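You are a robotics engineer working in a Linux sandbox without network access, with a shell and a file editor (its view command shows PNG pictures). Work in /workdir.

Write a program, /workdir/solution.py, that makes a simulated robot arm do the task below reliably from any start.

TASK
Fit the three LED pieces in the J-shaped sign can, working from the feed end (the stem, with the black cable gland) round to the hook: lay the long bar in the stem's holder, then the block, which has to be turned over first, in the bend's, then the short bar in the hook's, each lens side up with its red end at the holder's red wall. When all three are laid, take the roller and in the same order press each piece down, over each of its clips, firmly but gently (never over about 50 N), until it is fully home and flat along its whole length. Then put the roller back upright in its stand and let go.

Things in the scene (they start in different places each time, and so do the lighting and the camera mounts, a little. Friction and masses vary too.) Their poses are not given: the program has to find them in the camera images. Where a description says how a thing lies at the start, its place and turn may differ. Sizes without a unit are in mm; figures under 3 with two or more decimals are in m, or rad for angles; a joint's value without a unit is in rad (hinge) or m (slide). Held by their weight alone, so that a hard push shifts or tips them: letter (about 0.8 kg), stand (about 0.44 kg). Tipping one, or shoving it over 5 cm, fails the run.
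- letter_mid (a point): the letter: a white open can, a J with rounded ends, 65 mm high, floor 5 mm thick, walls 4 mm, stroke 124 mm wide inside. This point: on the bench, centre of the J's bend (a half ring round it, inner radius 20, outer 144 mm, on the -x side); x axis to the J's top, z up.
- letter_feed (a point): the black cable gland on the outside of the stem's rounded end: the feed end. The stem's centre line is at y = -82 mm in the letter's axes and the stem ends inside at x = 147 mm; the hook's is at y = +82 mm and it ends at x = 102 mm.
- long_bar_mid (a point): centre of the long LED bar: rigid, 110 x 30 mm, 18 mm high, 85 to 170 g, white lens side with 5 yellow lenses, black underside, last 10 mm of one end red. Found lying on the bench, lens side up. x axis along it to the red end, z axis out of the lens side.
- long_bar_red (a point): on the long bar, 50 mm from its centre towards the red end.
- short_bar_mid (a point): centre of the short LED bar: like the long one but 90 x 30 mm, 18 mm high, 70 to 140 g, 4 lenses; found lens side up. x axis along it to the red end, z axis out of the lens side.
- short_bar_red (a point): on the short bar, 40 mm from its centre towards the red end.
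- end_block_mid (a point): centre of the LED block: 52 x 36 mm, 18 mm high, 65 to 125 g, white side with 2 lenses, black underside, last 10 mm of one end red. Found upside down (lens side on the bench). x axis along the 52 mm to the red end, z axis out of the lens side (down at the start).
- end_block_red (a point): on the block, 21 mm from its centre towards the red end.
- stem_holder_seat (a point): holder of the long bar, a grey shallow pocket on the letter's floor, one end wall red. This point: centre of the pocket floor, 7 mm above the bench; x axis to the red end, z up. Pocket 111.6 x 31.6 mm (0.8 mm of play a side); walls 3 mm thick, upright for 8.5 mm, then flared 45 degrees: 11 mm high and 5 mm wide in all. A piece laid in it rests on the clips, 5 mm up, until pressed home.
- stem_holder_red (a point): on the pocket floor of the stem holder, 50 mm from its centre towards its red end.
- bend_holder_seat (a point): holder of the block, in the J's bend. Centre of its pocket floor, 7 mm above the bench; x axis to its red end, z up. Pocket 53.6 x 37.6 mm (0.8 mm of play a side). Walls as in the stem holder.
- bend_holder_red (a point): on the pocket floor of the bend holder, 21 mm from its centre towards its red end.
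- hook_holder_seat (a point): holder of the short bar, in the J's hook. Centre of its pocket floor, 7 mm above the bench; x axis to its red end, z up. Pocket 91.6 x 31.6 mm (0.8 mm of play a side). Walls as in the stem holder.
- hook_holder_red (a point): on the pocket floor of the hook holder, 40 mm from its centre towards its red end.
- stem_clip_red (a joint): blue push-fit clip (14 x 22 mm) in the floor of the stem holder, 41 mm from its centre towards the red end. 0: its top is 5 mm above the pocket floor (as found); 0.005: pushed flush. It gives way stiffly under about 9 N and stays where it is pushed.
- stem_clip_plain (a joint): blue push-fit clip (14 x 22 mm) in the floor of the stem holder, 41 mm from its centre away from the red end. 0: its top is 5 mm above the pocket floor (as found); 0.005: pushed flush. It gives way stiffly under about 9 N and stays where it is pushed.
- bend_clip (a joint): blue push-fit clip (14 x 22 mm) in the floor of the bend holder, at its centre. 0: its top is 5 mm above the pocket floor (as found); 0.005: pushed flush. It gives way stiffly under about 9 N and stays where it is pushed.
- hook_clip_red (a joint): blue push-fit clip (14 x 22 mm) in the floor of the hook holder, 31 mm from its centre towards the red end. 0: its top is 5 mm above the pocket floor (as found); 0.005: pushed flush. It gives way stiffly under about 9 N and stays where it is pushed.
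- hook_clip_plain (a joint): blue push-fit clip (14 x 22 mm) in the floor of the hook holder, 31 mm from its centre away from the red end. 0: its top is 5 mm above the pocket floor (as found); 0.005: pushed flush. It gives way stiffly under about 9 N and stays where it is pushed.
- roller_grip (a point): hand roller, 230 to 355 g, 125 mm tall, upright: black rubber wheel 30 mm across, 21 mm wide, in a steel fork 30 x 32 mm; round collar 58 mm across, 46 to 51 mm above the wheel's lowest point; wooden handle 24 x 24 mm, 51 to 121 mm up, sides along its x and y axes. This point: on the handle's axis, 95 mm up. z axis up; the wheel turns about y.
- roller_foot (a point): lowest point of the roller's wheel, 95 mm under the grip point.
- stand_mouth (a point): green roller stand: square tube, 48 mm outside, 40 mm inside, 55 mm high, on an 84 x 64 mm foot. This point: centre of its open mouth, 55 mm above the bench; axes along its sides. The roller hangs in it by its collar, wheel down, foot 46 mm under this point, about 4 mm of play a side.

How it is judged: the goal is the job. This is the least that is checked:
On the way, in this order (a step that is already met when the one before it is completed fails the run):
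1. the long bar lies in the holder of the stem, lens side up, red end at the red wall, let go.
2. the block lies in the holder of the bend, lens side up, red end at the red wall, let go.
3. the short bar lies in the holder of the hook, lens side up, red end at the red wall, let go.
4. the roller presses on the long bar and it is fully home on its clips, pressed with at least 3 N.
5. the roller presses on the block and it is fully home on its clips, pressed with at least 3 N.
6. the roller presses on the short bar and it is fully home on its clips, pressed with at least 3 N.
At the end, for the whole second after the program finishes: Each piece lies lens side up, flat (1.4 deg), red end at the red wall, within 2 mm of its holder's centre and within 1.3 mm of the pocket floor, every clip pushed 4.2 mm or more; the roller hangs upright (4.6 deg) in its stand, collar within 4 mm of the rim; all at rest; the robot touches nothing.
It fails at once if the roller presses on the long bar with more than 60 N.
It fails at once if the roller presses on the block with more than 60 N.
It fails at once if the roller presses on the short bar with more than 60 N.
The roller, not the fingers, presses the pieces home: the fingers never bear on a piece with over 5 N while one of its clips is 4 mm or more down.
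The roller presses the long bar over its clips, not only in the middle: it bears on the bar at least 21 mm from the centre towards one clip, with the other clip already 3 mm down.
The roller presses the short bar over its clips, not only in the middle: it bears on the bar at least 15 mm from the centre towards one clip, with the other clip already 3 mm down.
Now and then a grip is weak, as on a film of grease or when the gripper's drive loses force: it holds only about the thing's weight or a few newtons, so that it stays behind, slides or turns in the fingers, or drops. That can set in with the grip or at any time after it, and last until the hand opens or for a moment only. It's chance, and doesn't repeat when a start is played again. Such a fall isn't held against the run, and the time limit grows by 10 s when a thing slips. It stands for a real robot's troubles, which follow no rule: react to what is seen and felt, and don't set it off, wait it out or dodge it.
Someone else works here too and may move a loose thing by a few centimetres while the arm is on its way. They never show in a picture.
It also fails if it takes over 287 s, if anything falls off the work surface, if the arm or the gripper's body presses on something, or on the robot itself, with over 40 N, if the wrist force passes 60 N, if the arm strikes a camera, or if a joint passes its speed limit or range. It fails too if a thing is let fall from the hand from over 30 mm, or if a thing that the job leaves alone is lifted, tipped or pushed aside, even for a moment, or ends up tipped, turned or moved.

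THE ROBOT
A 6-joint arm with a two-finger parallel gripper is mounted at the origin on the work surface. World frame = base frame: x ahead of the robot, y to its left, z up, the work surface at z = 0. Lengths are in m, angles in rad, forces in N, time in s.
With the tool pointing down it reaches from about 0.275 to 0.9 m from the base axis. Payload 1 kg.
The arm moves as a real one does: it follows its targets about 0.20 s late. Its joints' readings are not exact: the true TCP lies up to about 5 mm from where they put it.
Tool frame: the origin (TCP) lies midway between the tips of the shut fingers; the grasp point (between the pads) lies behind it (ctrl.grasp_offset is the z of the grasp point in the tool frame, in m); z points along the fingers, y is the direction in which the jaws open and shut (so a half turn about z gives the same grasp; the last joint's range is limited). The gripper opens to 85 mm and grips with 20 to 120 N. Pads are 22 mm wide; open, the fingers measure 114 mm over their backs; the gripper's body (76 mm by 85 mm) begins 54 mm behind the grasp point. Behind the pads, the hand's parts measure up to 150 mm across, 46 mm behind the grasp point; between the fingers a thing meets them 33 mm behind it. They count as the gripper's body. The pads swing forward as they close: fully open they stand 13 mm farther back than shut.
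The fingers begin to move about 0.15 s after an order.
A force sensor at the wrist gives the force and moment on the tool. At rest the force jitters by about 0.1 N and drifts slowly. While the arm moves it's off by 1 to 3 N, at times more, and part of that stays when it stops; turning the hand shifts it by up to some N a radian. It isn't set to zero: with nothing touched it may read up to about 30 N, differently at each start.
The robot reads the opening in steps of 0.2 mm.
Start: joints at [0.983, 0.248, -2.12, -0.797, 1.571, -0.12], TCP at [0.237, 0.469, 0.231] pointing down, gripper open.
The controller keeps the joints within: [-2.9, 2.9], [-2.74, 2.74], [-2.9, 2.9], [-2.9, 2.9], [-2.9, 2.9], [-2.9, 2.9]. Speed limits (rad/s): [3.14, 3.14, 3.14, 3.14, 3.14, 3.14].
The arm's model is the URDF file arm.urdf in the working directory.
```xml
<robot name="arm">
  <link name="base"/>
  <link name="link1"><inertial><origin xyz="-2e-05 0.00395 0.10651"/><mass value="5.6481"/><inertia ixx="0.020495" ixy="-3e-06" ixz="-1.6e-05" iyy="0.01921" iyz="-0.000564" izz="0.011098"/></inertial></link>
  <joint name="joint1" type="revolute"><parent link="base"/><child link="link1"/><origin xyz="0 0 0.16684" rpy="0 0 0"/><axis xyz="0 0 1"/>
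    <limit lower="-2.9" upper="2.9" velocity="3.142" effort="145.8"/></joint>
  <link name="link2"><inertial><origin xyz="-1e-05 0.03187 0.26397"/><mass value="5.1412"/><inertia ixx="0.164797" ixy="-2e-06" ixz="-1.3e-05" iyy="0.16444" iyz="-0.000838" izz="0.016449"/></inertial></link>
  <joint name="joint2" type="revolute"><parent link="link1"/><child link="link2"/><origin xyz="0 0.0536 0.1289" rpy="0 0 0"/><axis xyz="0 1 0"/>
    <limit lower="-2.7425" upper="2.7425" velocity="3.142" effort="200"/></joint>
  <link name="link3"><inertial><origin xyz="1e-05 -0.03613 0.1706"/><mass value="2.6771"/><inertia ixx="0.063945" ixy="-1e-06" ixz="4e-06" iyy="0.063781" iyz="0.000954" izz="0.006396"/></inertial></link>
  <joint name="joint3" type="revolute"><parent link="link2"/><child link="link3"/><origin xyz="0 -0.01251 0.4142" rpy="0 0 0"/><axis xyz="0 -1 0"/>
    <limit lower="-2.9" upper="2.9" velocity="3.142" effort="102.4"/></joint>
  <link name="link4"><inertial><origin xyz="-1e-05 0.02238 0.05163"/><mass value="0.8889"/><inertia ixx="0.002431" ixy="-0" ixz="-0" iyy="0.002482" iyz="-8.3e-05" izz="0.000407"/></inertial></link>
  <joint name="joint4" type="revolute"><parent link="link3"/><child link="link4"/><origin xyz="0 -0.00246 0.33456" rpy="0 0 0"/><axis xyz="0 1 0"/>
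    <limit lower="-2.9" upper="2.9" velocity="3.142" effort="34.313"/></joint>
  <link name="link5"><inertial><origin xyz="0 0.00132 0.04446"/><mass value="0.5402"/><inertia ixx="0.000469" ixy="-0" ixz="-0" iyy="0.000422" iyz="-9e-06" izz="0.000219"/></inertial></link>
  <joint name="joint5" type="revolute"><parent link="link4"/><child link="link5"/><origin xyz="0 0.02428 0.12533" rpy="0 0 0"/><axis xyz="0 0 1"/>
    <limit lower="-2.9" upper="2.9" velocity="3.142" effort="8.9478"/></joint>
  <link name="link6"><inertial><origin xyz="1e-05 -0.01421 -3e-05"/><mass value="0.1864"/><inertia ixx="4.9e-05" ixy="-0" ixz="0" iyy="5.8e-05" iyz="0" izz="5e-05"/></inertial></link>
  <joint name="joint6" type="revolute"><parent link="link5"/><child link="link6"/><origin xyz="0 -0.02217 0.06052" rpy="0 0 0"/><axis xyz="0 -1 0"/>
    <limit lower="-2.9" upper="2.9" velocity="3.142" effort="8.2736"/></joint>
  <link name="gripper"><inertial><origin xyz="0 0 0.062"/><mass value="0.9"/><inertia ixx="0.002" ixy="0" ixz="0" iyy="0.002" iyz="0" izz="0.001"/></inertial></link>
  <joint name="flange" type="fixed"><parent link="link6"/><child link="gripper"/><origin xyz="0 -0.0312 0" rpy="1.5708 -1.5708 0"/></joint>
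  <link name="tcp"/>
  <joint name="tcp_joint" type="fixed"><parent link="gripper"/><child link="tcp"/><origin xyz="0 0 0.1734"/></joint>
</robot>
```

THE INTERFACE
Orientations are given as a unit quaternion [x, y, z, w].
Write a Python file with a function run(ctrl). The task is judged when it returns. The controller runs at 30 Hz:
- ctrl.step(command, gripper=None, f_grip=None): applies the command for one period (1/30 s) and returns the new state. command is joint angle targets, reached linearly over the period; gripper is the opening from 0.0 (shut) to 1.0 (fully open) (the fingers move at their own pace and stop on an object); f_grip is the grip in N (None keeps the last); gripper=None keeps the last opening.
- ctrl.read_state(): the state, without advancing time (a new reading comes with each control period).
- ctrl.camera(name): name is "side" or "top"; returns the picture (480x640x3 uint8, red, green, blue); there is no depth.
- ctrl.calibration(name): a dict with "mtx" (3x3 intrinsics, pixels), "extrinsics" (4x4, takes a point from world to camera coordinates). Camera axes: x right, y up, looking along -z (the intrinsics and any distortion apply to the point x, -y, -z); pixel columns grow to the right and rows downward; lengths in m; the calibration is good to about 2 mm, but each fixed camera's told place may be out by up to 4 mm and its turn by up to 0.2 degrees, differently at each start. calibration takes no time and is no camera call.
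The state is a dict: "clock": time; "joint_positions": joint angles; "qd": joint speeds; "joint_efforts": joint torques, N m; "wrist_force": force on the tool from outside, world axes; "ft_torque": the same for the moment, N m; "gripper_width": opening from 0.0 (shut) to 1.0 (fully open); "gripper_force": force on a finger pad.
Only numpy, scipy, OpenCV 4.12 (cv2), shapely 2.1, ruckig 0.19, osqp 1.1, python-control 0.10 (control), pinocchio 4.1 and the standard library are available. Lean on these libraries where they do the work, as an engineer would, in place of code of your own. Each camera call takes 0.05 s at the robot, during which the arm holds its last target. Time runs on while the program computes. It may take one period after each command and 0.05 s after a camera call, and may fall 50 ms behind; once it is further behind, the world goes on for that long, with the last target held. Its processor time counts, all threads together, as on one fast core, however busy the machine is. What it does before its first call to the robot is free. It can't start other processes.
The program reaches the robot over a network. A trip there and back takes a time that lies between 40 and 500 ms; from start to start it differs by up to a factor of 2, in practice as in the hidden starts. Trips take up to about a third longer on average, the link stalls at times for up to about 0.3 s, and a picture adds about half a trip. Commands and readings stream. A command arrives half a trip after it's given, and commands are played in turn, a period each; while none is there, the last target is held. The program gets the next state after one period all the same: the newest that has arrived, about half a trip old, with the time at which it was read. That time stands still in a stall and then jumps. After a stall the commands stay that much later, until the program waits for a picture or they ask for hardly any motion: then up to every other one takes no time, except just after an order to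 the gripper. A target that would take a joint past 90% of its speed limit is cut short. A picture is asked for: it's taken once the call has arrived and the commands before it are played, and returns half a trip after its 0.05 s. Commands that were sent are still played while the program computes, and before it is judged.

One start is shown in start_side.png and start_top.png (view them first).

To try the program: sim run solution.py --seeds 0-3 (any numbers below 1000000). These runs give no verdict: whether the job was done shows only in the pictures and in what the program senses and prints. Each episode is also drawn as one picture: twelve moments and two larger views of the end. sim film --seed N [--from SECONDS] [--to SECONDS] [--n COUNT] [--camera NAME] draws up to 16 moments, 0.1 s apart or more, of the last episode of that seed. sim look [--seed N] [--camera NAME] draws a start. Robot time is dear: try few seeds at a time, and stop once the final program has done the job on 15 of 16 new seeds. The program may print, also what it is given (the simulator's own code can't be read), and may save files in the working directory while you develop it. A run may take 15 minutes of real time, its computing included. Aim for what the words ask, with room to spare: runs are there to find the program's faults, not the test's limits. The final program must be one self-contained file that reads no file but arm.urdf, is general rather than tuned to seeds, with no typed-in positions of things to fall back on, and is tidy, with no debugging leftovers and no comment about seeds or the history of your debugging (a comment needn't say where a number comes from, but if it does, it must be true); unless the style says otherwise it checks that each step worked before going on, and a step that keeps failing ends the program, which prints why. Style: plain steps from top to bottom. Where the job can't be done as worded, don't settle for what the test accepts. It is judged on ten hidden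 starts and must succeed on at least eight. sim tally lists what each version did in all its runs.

View /workdir/start_side.png

View /workdir/start_top.png

```bash
cd /workdir; ls -la; sim --help; sim run --help; sim look --help; sim film --help; cat arm.urdf | head -50; nproc; python -V
```

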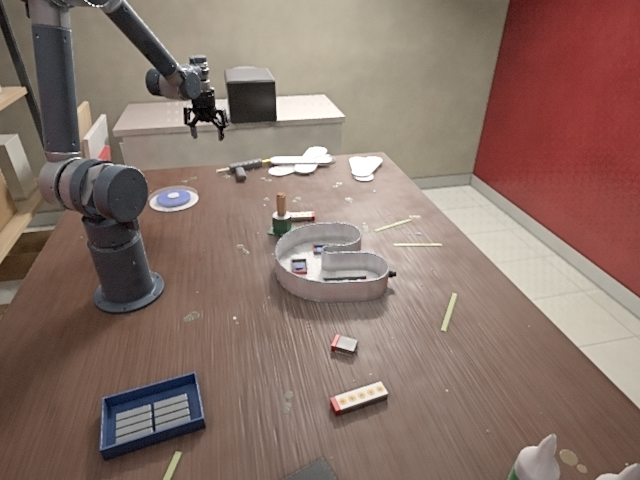

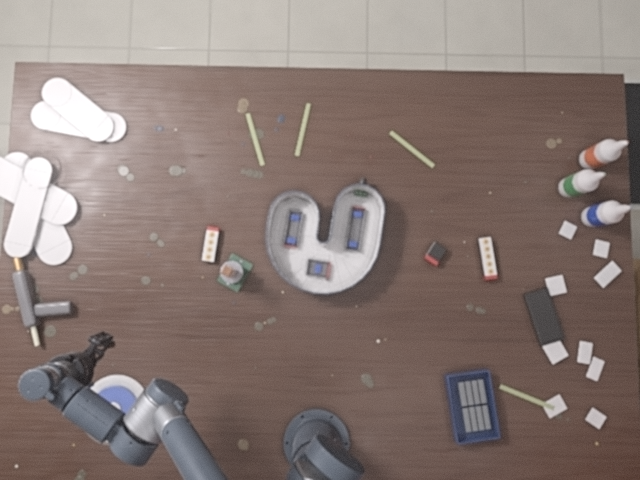

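```text
total 816
drwxr-xr-x  3 agent agent   4096 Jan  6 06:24 .
drwxr-xr-x 23 root  root    4096 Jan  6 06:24 ..
-rw-r--r--  1 agent agent   3038 Jan  1  1970 arm.urdf
drwxr-xr-x  2 agent agent   4096 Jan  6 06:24 pics
-rw-r--r--  1 agent agent 409838 Jan  1  1970 start_side.png
-rw-r--r--  1 agent agent 405124 Jan  1  1970 start_top.png
usage: sim [-h] {run,look,film,tally} ...

positional arguments:
  {run,look,film,tally}

options:
  -h, --help            show this help message and exit
usage: sim run [-h] [--seeds SEEDS] [--film] program

positional arguments:
  program

options:
  -h, --help     show this help message and exit
  --seeds SEEDS
  --film
usage: sim look [-h] [--seed SEED] [--camera CAMERA]

options:
  -h, --help       show this help message and exit
  --seed SEED
  --camera CAMERA
usage: sim film [-h] [--seed SEED] [--from START] [--to STOP] [--n N]
                [--camera CAMERA]

options:
  -h, --help       show this help message and exit
  --seed SEED
  --from START
  --to STOP
  --n N
  --camera CAMERA
<robot name="arm">
  <link name="base"/>
  <link name="link1"><inertial><origin xyz="-2e-05 0.00395 0.10651"/><mass value="5.6481"/><inertia ixx="0.020495" ixy="-3e-06" ixz="-1.6e-05" iyy="0.01921" iyz="-0.000564" izz="0.011098"/></inertial></link>
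  <joint name="joint1" type="revolute"><parent link="base"/><child link="link1"/><origin xyz="0 0 0.16684" rpy="0 0 0"/><axis xyz="0 0 1"/>
    <limit lower="-2.9" upper="2.9" velocity="3.142" effort="145.8"/></joint>
  <link name="link2"><inertial><origin xyz="-1e-05 0.03187 0.26397"/><mass value="5.1412"/><inertia ixx="0.164797" ixy="-2e-06" ixz="-1.3e-05" iyy="0.16444" iyz="-0.000838" izz="0.016449"/></inertial></link>
  <joint name="joint2" type="revolute"><parent link="link1"/><child link="link2"/><origin xyz="0 0.0536 0.1289" rpy="0 0 0"/><axis xyz="0 1 0"/>
    <limit lower="-2.7425" upper="2.7425" velocity="3.142" effort="200"/></joint>
  <link name="link3"><inertial><origin xyz="1e-05 -0.03613 0.1706"/><mass value="2.6771"/><inertia ixx="0.063945" ixy="-1e-06" ixz="4e-06" iyy="0.063781" iyz="0.000954" izz="0.006396"/></inertial></link>
  <joint name="joint3" type="revolute"><parent link="link2"/><child link="link3"/><origin xyz="0 -0.01251 0.4142" rpy="0 0 0"/><axis xyz="0 -1 0"/>
    <limit lower="-2.9" upper="2.9" velocity="3.142" effort="102.4"/></joint>
  <link name="link4"><inertial><origin xyz="-1e-05 0.02238 0.05163"/><mass value="0.8889"/><inertia ixx="0.002431" ixy="-0" ixz="-0" iyy="0.002482" iyz="-8.3e-05" izz="0.000407"/></inertial></link>
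  <joint name="joint4" type="revolute"><parent link="link3"/><child link="link4"/><origin xyz="0 -0.00246 0.33456" rpy="0 0 0"/><axis xyz="0 1 0"/>
    <limit lower="-2.9" upper="2.9" velocity="3.142" effort="34.313"/></joint>
  <link name="link5"><inertial><origin xyz="0 0.00132 0.04446"/><mass value="0.5402"/><inertia ixx="0.000469" ixy="-0" ixz="-0" iyy="0.000422" iyz="-9e-06" izz="0.000219"/></inertial></link>
  <joint name="joint5" type="revolute"><parent link="link4"/><child link="link5"/><origin xyz="0 0.02428 0.12533" rpy="0 0 0"/><axis xyz="0 0 1"/>
    <limit lower="-2.9" upper="2.9" velocity="3.142" effort="8.9478"/></joint>
  <link name="link6"><inertial><origin xyz="1e-05 -0.01421 -3e-05"/><mass value="0.1864"/><inertia ixx="4.9e-05" ixy="-0" ixz="0" iyy="5.8e-05" iyz="0" izz="5e-05"/></inertial></link>
  <joint name="joint6" type="revolute"><parent link="link5"/><child link="link6"/><origin xyz="0 -0.02217 0.06052" rpy="0 0 0"/><axis xyz="0 -1 0"/>
    <limit lower="-2.9" upper="2.9" velocity="3.142" effort="8.2736"/></joint>
  <link name="gripper"><inertial><origin xyz="0 0 0.062"/><mass value="0.9"/><inertia ixx="0.002" ixy="0" ixz="0" iyy="0.002" iyz="0" izz="0.001"/></inertial></link>
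  <joint name="flange" type="fixed"><parent link="link6"/><child link="gripper"/><origin xyz="0 -0.0312 0" rpy="1.5708 -1.5708 0"/></joint>
  <link name="tcp"/>
  <joint name="tcp_joint" type="fixed"><parent link="gripper"/><child link="tcp"/><origin xyz="0 0 0.1734"/></joint>
</robot>4
Python 3.13.15
```

```bash
cd /workdir; ls pics; for s in 1 2 3; do sim look --seed $s; done; ls pics; sim tally
cat > probe.py <<'E'
import numpy as np, pickle, time, os
def run(ctrl):
    s=ctrl.read_state(); print(s, ctrl.grasp_offset, [a for a in dir(ctrl) if not a.startswith('_')])
    d={}
    for c in ('top','side'):
        d[c+'_cal']=ctrl.calibration(c); print(d[c+'_cal'])
        d[c]=[]
        for i in range(4):
            d[c].append(ctrl.camera(c)); print(ctrl.read_state()['clock'])
    os.makedirs('data',exist_ok=True)
    n=len(os.listdir('data'))
    pickle.dump(d,open(f'data/p{n}_{int(time.time()*1000)%100000}.pkl','wb'))
E
sim run probe.py --seeds 0; ls data pics
```

```text
picture: /workdir/pics/look_1.png
picture: /workdir/pics/look_2.png
picture: /workdir/pics/look_3.png
look_1.png
look_2.png
look_3.png
no runs yet
seed 0: ran (2.32 s)
  peaks (forces smoothed over 0.04 s; joint_speed as a share of its limit): {'wrist_N': 0.02, 'joint_speed': 0.0}
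  printed:
    {'clock': 0.0, 'joint_positions': array([ 0.9828981 ,  0.25334691, -2.12017609, -0.79069126,  1.57080145,
           -0.1201047 ]), 'qd': array([ 0.00110771, -0.00070947, -0.00299112, -0.00160355, -0.00364381,
            0.00013291]), 'joint_efforts': array([-6.08157935e-02, -2.10196918e+01,  1.55435355e+01, -3.49962203e+00,
            7.31983783e-03,  2.24140240e-03]), 'wrist_force': array([  6.87856623,  13.49192778, -22.61628622]), 'ft_torque': array([ 0.32317491, -0.40305211, -0.14108454]), 'gripper_force': 0.0, 'gripper_width': 0.9998009367681499} -0.0187 ['MotionError', 'calibration', 'camera', 'grasp_offset', 'read_state', 'step']
    {'mtx': array([[502.8001432 ,   0.        , 321.27084646],
           [  0.        , 502.8001432 , 237.20809157],
           [  0.        ,   0.        ,   1.        ]]), 'extrinsics': array([[-5.91754123e-03, -9.99980972e-01,  1.74280283e-03,
            -9.10865024e-04],
           [ 9.93750310e-01, -5.68637743e-03,  1.11480881e-01,
            -5.33050564e-01],
           [-1.11468849e-01,  2.39160356e-03,  9.93765051e-01,
            -1.29826545e+00],
           [ 0.00000000e+00,  0.00000000e+00,  0.00000000e+00,
             1.00000000e+00]])}
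    0.1
    0.2167
    0.35
    0.4667
    {'mtx': array([[420.72165555,   0.        , 318.82944752],
           [  0.        , 420.72165555, 238.09611778],
           [  0.        ,   0.        ,   1.        ]]), 'extrinsics': array([[ 0.97128677, -0.23773639,  0.00913385, -0.51652012],
           [ 0.11886267,  0.51816198,  0.84698278, -0.13591386],
           [-0.20609144, -0.82157749,  0.53154186, -1.08006078],
           [ 0.        ,  0.        ,  0.        ,  1.        ]])}
    0.5917
    0.7083
    0.875
    1.0
1 run
data:
p0_99151.pkl

pics:
look_1.png
look_2.png
look_3.png
```

View /workdir/pics/look_1.png

View /workdir/pics/look_2.png

View /workdir/pics/look_3.png

```bash
cd /workdir; python -c "
import cv2,pickle,glob,numpy as np
print(cv2.imread('pics/look_1.png').shape)
d=pickle.load(open(glob.glob('data/*')[0],'rb'))
t=d['top'][0][:,:,::-1]; s=d['side'][0][:,:,::-1]
print(np.std(np.array(d['top'],float),0).mean(),np.std(np.array(d['side'],float),0).mean())
cv2.imwrite('/tmp/a.png',np.vstack([cv2.resize(t[160:320,180:520],None,fx=4,fy=4,interpolation=cv2.INTER_CUBIC),cv2.resize(s[180:430,160:500],None,fx=4,fy=4,interpolation=cv2.INTER_CUBIC)]))
"
```

View /tmp/a.png

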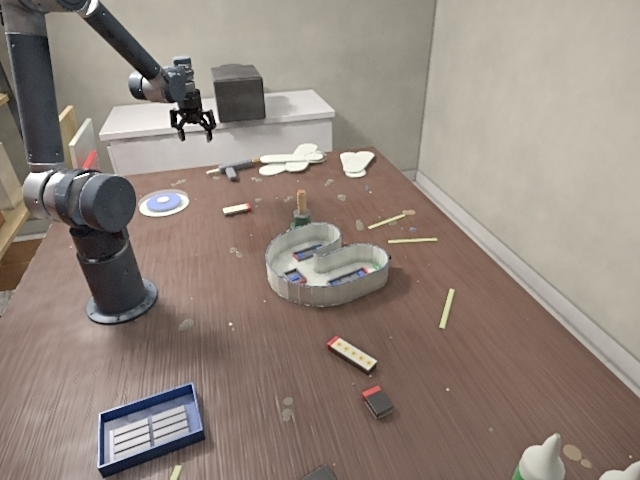

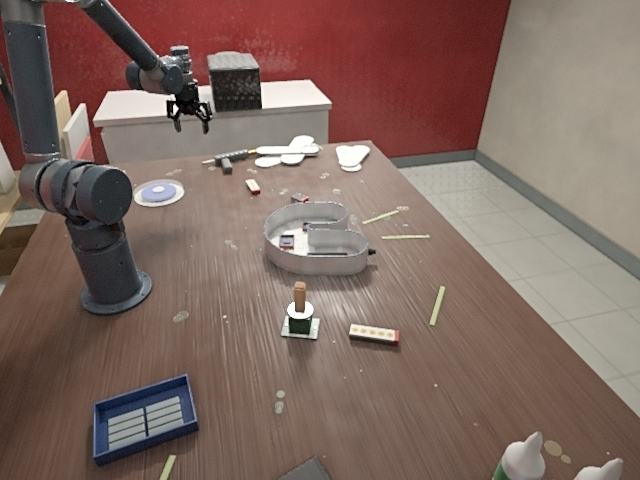

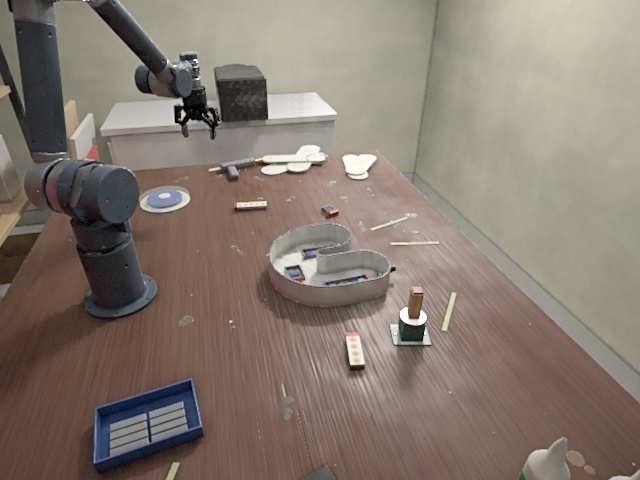

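```text
(480, 640, 3)
1.8733130872689208 1.1983777721095066
```

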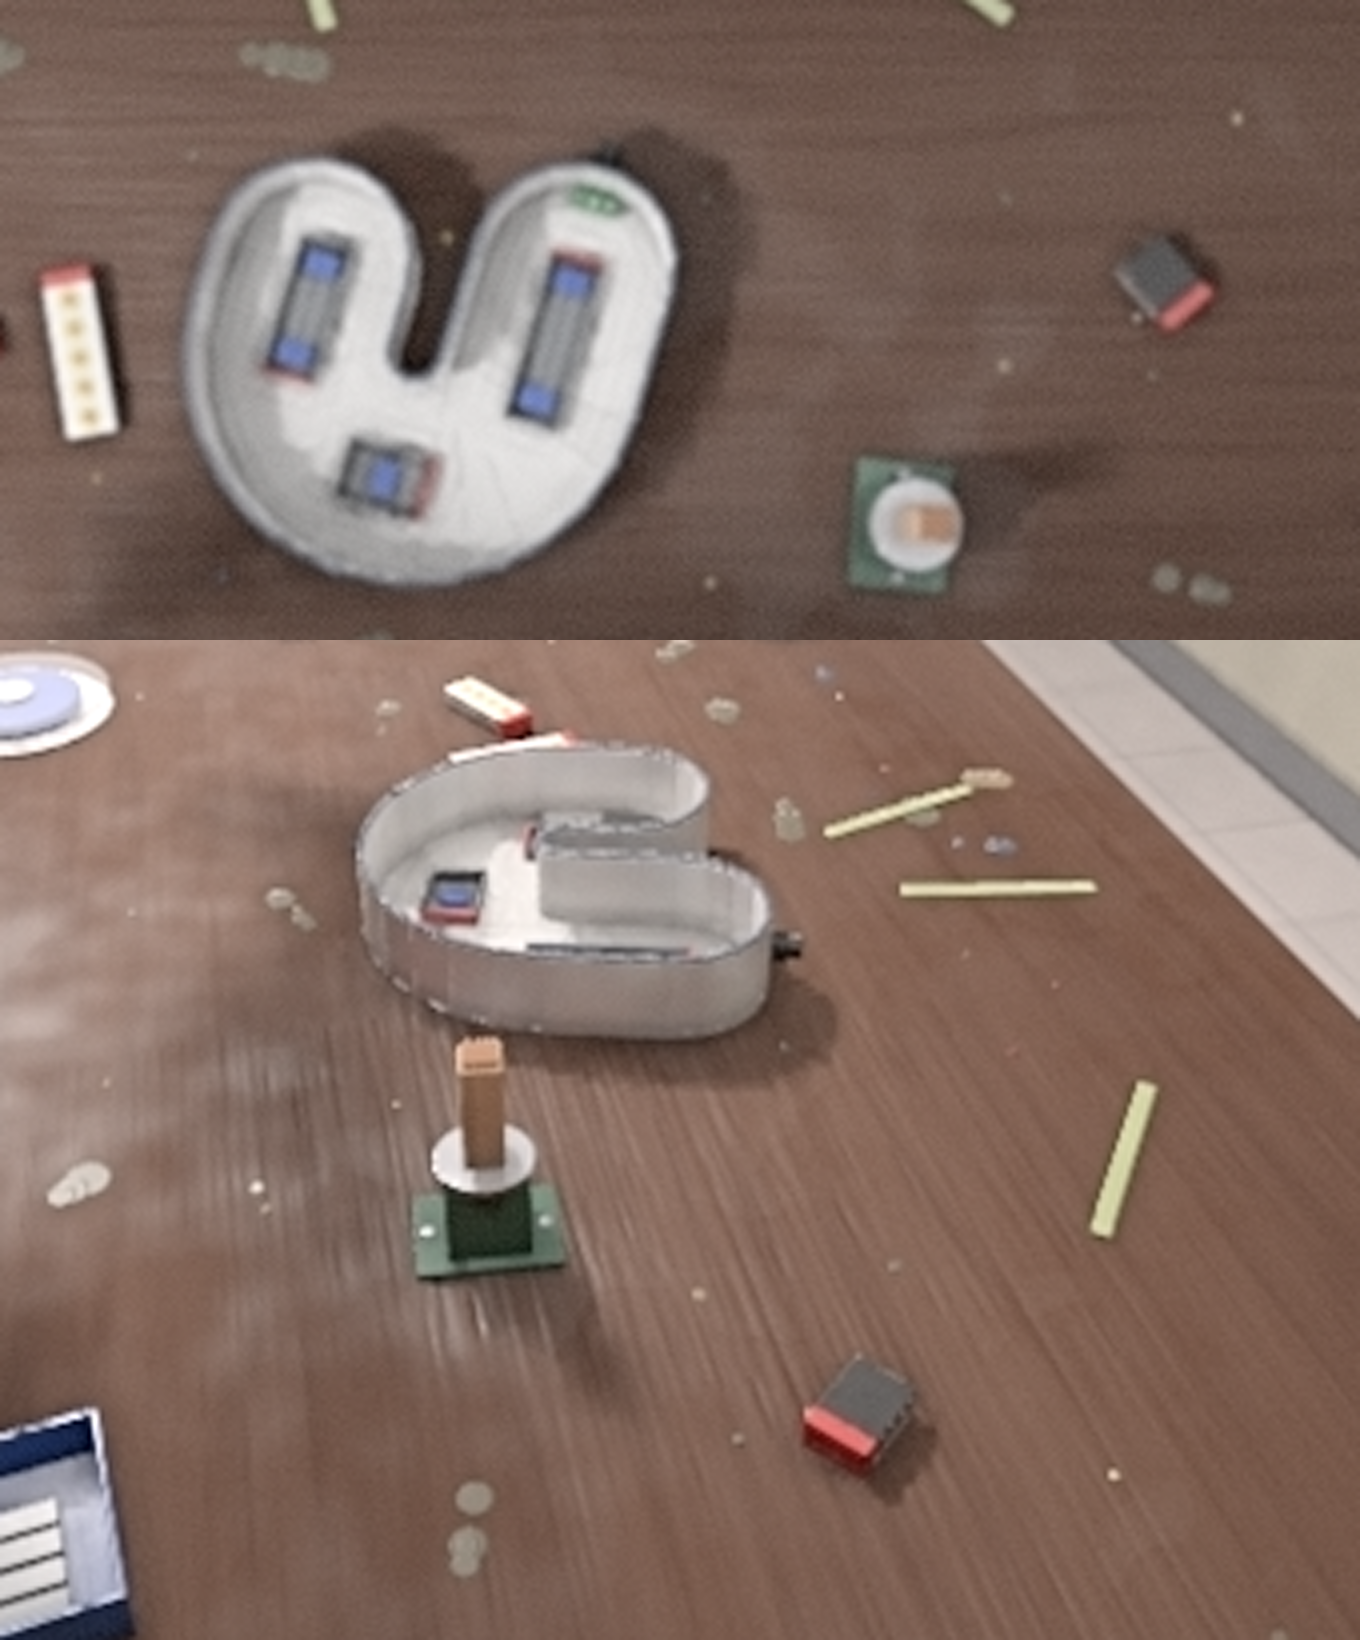

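```bash
cd /workdir; rm data/*; cat > probe.py <<'E'
import numpy as np, pickle, time, os
def run(ctrl):
    s=ctrl.read_state(); print(np.round(s['joint_positions'],4))
    d={}
    for c in ('top','side'):
        d[c+'_cal']=ctrl.calibration(c)
        d[c]=ctrl.camera(c)
    E=d['top_cal']['extrinsics']; print(np.round(-E[:3,:3].T@E[:3,3],3), d['top_cal']['mtx'][0,0], ctrl.read_state()['clock'])
    tag='%05d'%(int(abs(E[0,3])*1e7)%100000); print(tag)
    pickle.dump(d,open(f'data/p_{tag}.pkl','wb'))
E
sim run probe.py --seeds 0-15 | grep -v -e peaks -e printed | tee probe.log
python - <<'E'
import re,os,pickle,cv2,numpy as np
t=open('/workdir/probe.log').read()
tags=re.findall(r'^\s+(\d{5})$',t,re.M)
ims=[]
for i,g in enumerate(tags):
    os.rename(f'/workdir/data/p_{g}.pkl',f'/workdir/data/s{i}.pkl')
    d=pickle.load(open(f'/workdir/data/s{i}.pkl','rb'))
    im=cv2.resize(d['top'][150:340,110:530,::-1],None,fx=2,fy=2,interpolation=cv2.INTER_CUBIC)
    cv2.putText(im,str(i),(5,25),0,1,(0,255,255),2); ims.append(im)
for k in range(2):
    cv2.imwrite(f'/tmp/m{k}.png',np.vstack([np.hstack(ims[8*k+2*j:8*k+2*j+2]) for j in range(4)]))
E
```

View /tmp/m0.png

View /tmp/m1.png

```text
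seed 0: ran (1.54 s)
    [ 0.9829  0.2533 -2.1202 -0.7907  1.5708 -0.1201]
    [ 3.85e-01 -1.00e-03  1.35e+00] 502.8001431973918 0.2167
    09108
seed 1: ran (1.6 s)
    [ 0.9829  0.2533 -2.1202 -0.7907  1.5708 -0.1201]
    [0.369 0.009 1.373] 502.8001431973918 0.2667
    77634
seed 2: ran (1.57 s)
    [ 0.9829  0.2533 -2.1202 -0.7907  1.5708 -0.1201]
    [0.379 0.026 1.378] 502.8001431973918 0.2417
    23598
seed 3: ran (1.56 s)
    [ 0.9829  0.2533 -2.1202 -0.7907  1.5708 -0.1201]
    [0.393 0.01  1.377] 502.8001431973918 0.2333
    16321
seed 4: ran (1.57 s)
    [ 0.9829  0.2533 -2.1202 -0.7907  1.5708 -0.1201]
    [ 0.371 -0.003  1.375] 502.8001431973918 0.2417
    13695
seed 5: ran (1.58 s)
    [ 0.9829  0.2533 -2.1202 -0.7907  1.5708 -0.1201]
    [0.38  0.021 1.363] 502.8001431973918 0.25
    57117
seed 6: ran (1.59 s)
    [ 0.9829  0.2533 -2.1202 -0.7907  1.5708 -0.1201]
    [ 0.408 -0.006  1.364] 502.8001431973918 0.2667
    96704
seed 7: ran (1.61 s)
    [ 0.9829  0.2533 -2.1202 -0.7907  1.5708 -0.1201]
    [3.690e-01 1.000e-03 1.355e+00] 502.8001431973918 0.275
    68251
seed 8: ran (1.6 s)
    [ 0.9829  0.2533 -2.1202 -0.7907  1.5708 -0.1201]
    [0.399 0.019 1.368] 502.8001431973918 0.275
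    64726
seed 9: ran (1.57 s)
    [ 0.9829  0.2533 -2.1202 -0.7907  1.5708 -0.1201]
    [0.378 0.008 1.376] 502.8001431973918 0.2417
    63561
seed 10: ran (1.6 s)
    [ 0.9829  0.2534 -2.1202 -0.7907  1.5708 -0.1201]
    [0.406 0.003 1.381] 502.8001431973918 0.2667
    90274
seed 11: ran (1.57 s)
    [ 0.9829  0.2533 -2.1202 -0.7907  1.5708 -0.1201]
    [0.377 0.002 1.382] 502.8001431973918 0.2333
    17701
seed 12: ran (1.53 s)
    [ 0.9829  0.2533 -2.1202 -0.7907  1.5708 -0.1201]
    [0.388 0.018 1.364] 502.8001431973918 0.2167
    41567
seed 13: ran (1.53 s)
    [ 0.9829  0.2533 -2.1202 -0.7907  1.5708 -0.1201]
    [0.404 0.006 1.377] 502.8001431973918 0.2167
    55382
seed 14: ran (1.53 s)
    [ 0.9829  0.2533 -2.1202 -0.7907  1.5708 -0.1201]
    [0.4   0.007 1.369] 502.8001431973918 0.2083
    30915
seed 15: ran (1.55 s)
    [ 0.9829  0.2533 -2.1202 -0.7907  1.5708 -0.1201]
    [0.375 0.014 1.376] 502.8001431973918 0.225
    33316
16 run
```

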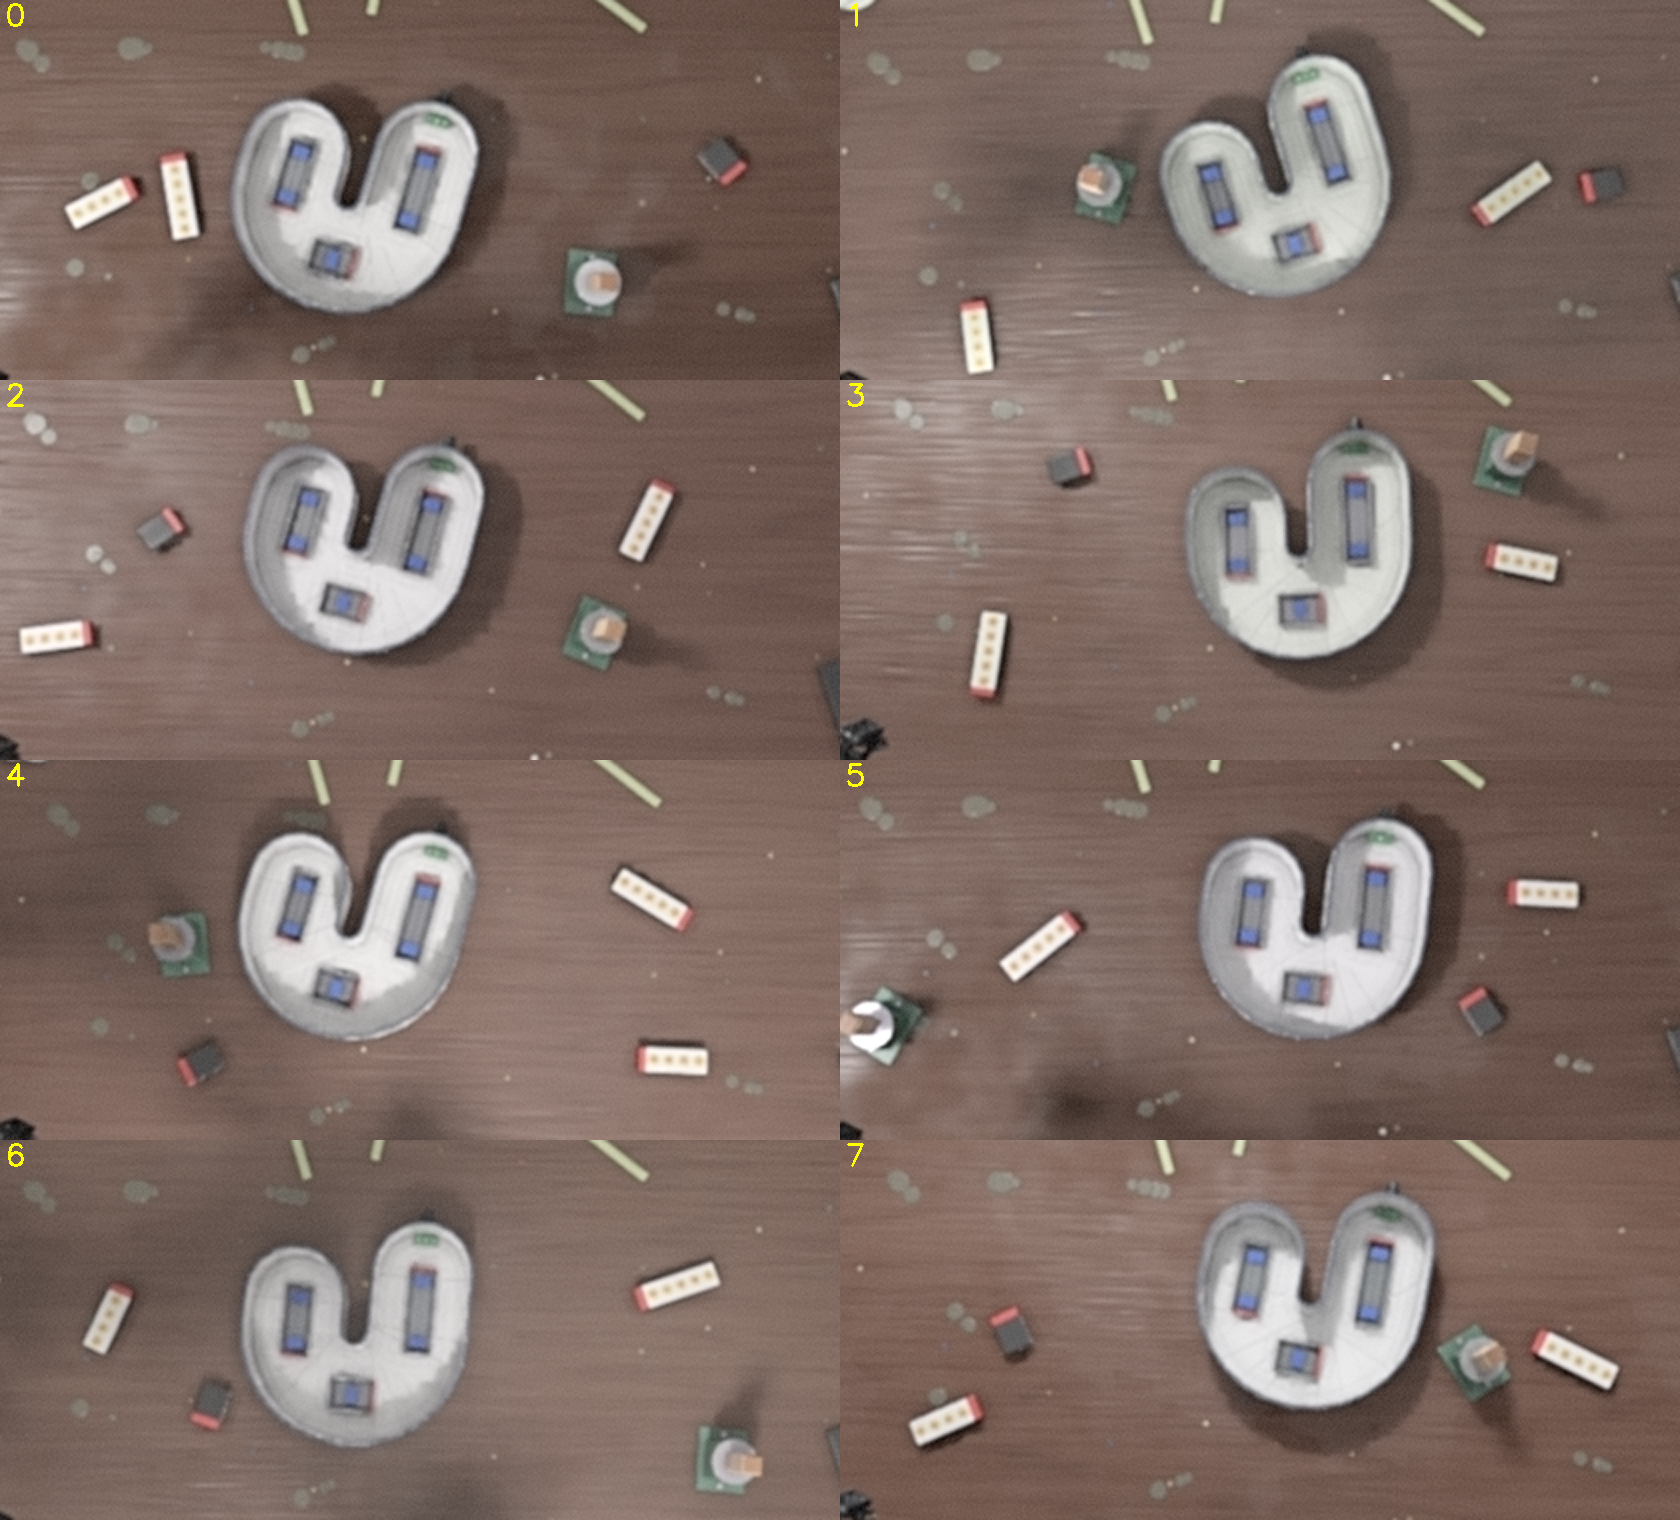

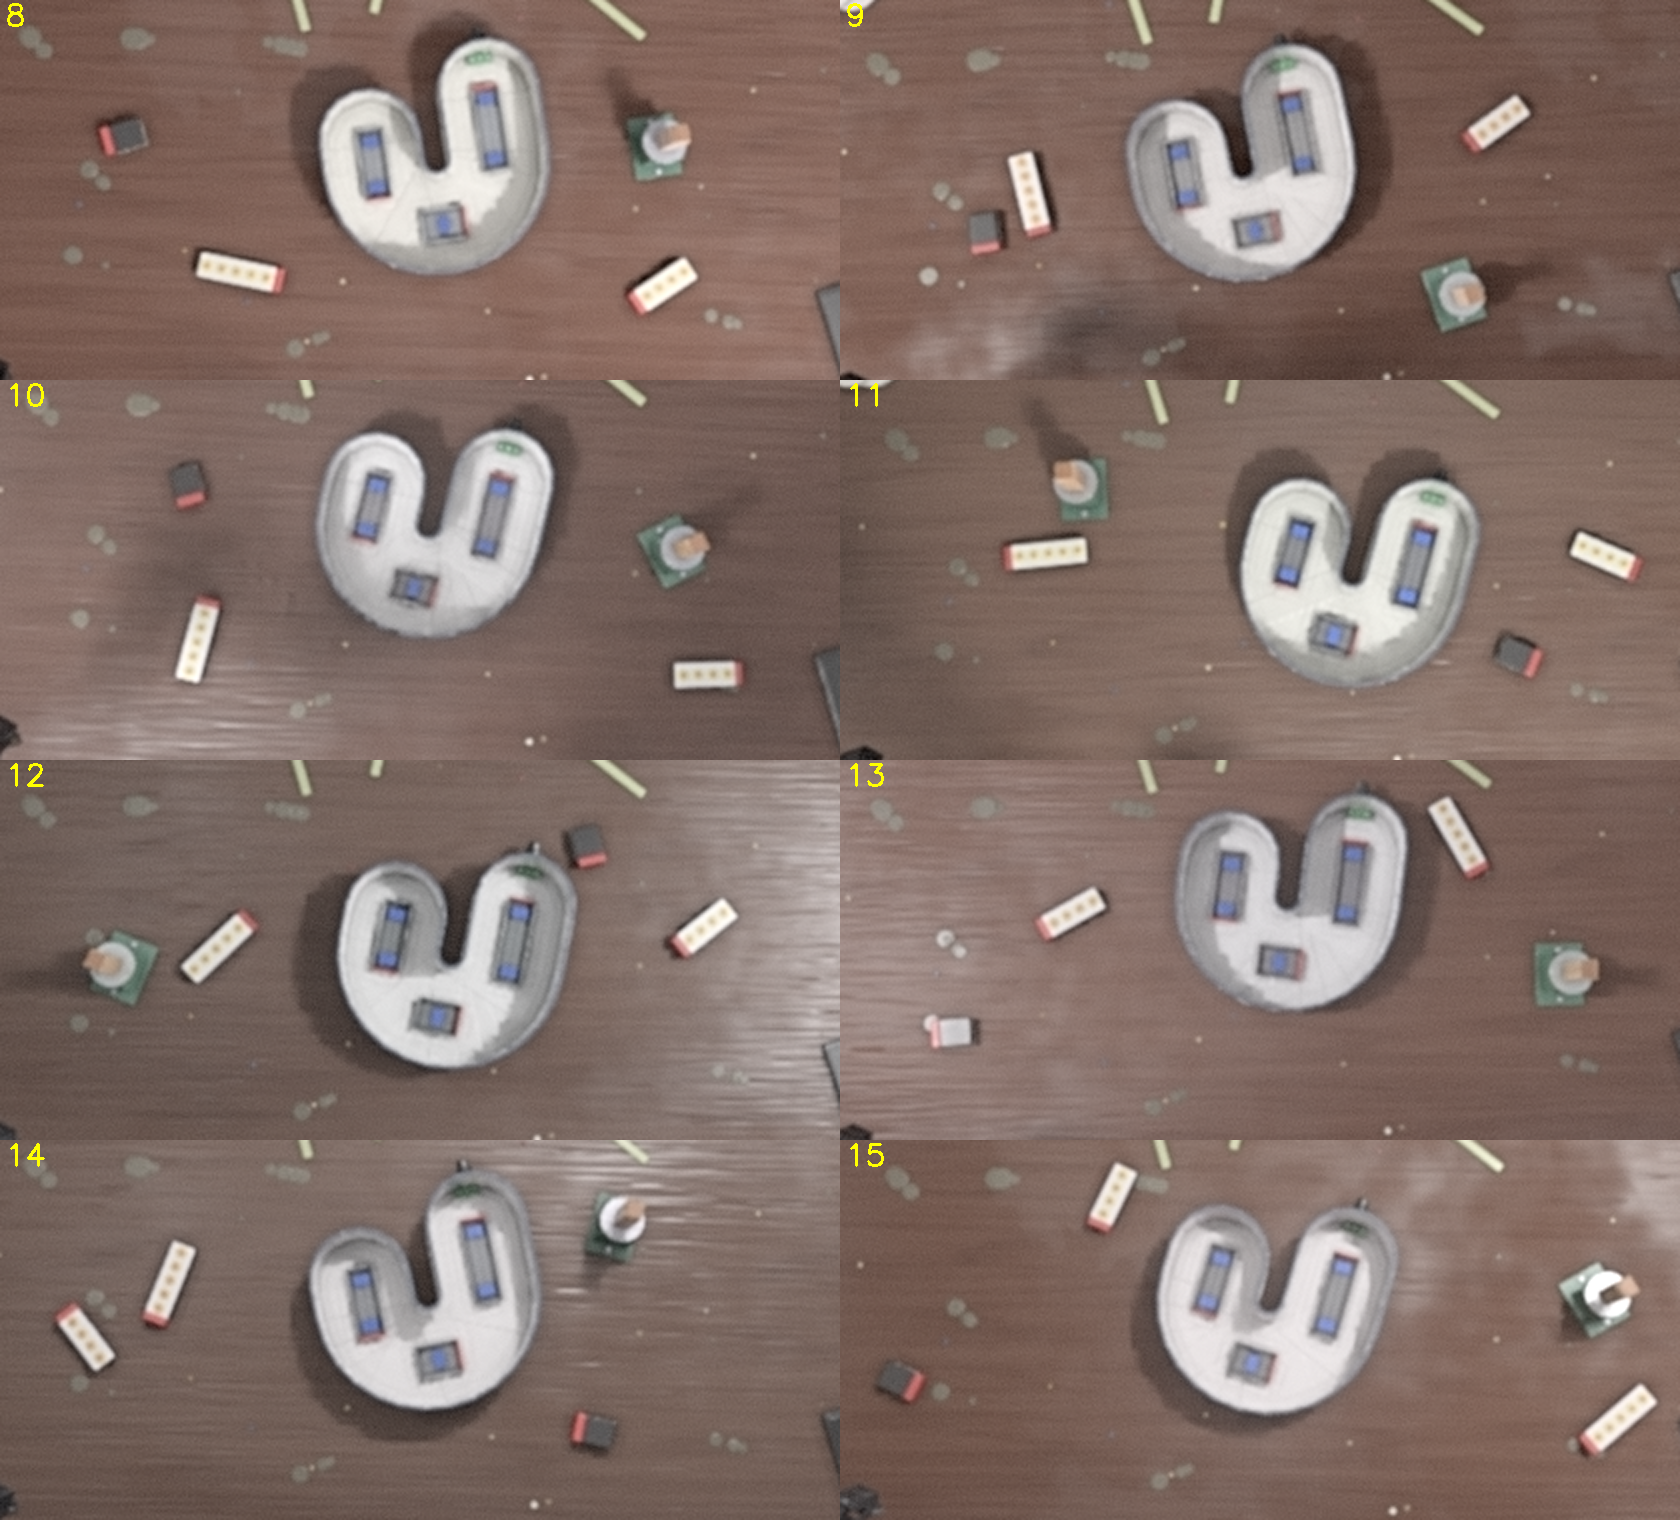

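```bash
cd /workdir; cat > /tmp/z.py <<'E'
import pickle,cv2,numpy as np
def crop(s,c,x,y,w=60,f=7):
    d=pickle.load(open(f'/workdir/data/s{s}.pkl','rb'))
    return cv2.resize(d[c][y-w//2:y+w//2,x-w//2:x+w//2,::-1],None,fx=f,fy=f,interpolation=cv2.INTER_CUBIC)
r=[[crop(1,'side',352,353),crop(1,'side',378,400),crop(2,'side',374,334),crop(2,'side',300,310)],
[crop(3,'side',355,350),crop(3,'side',412,315),crop(0,'side',375,373),crop(0,'side',280,310)],
[crop(0,'top',200,248),crop(0,'top',470,230),crop(0,'top',407,291),crop(13,'top',166,286)],
[crop(0,'top',321,245),crop(0,'top',277,279),crop(5,'top',128,283),crop(12,'top',168,254)]]
cv2.imwrite('/tmp/a.png',np.vstack([np.hstack(x) for x in r]))
E
python /tmp/z.py
```

View /tmp/a.png

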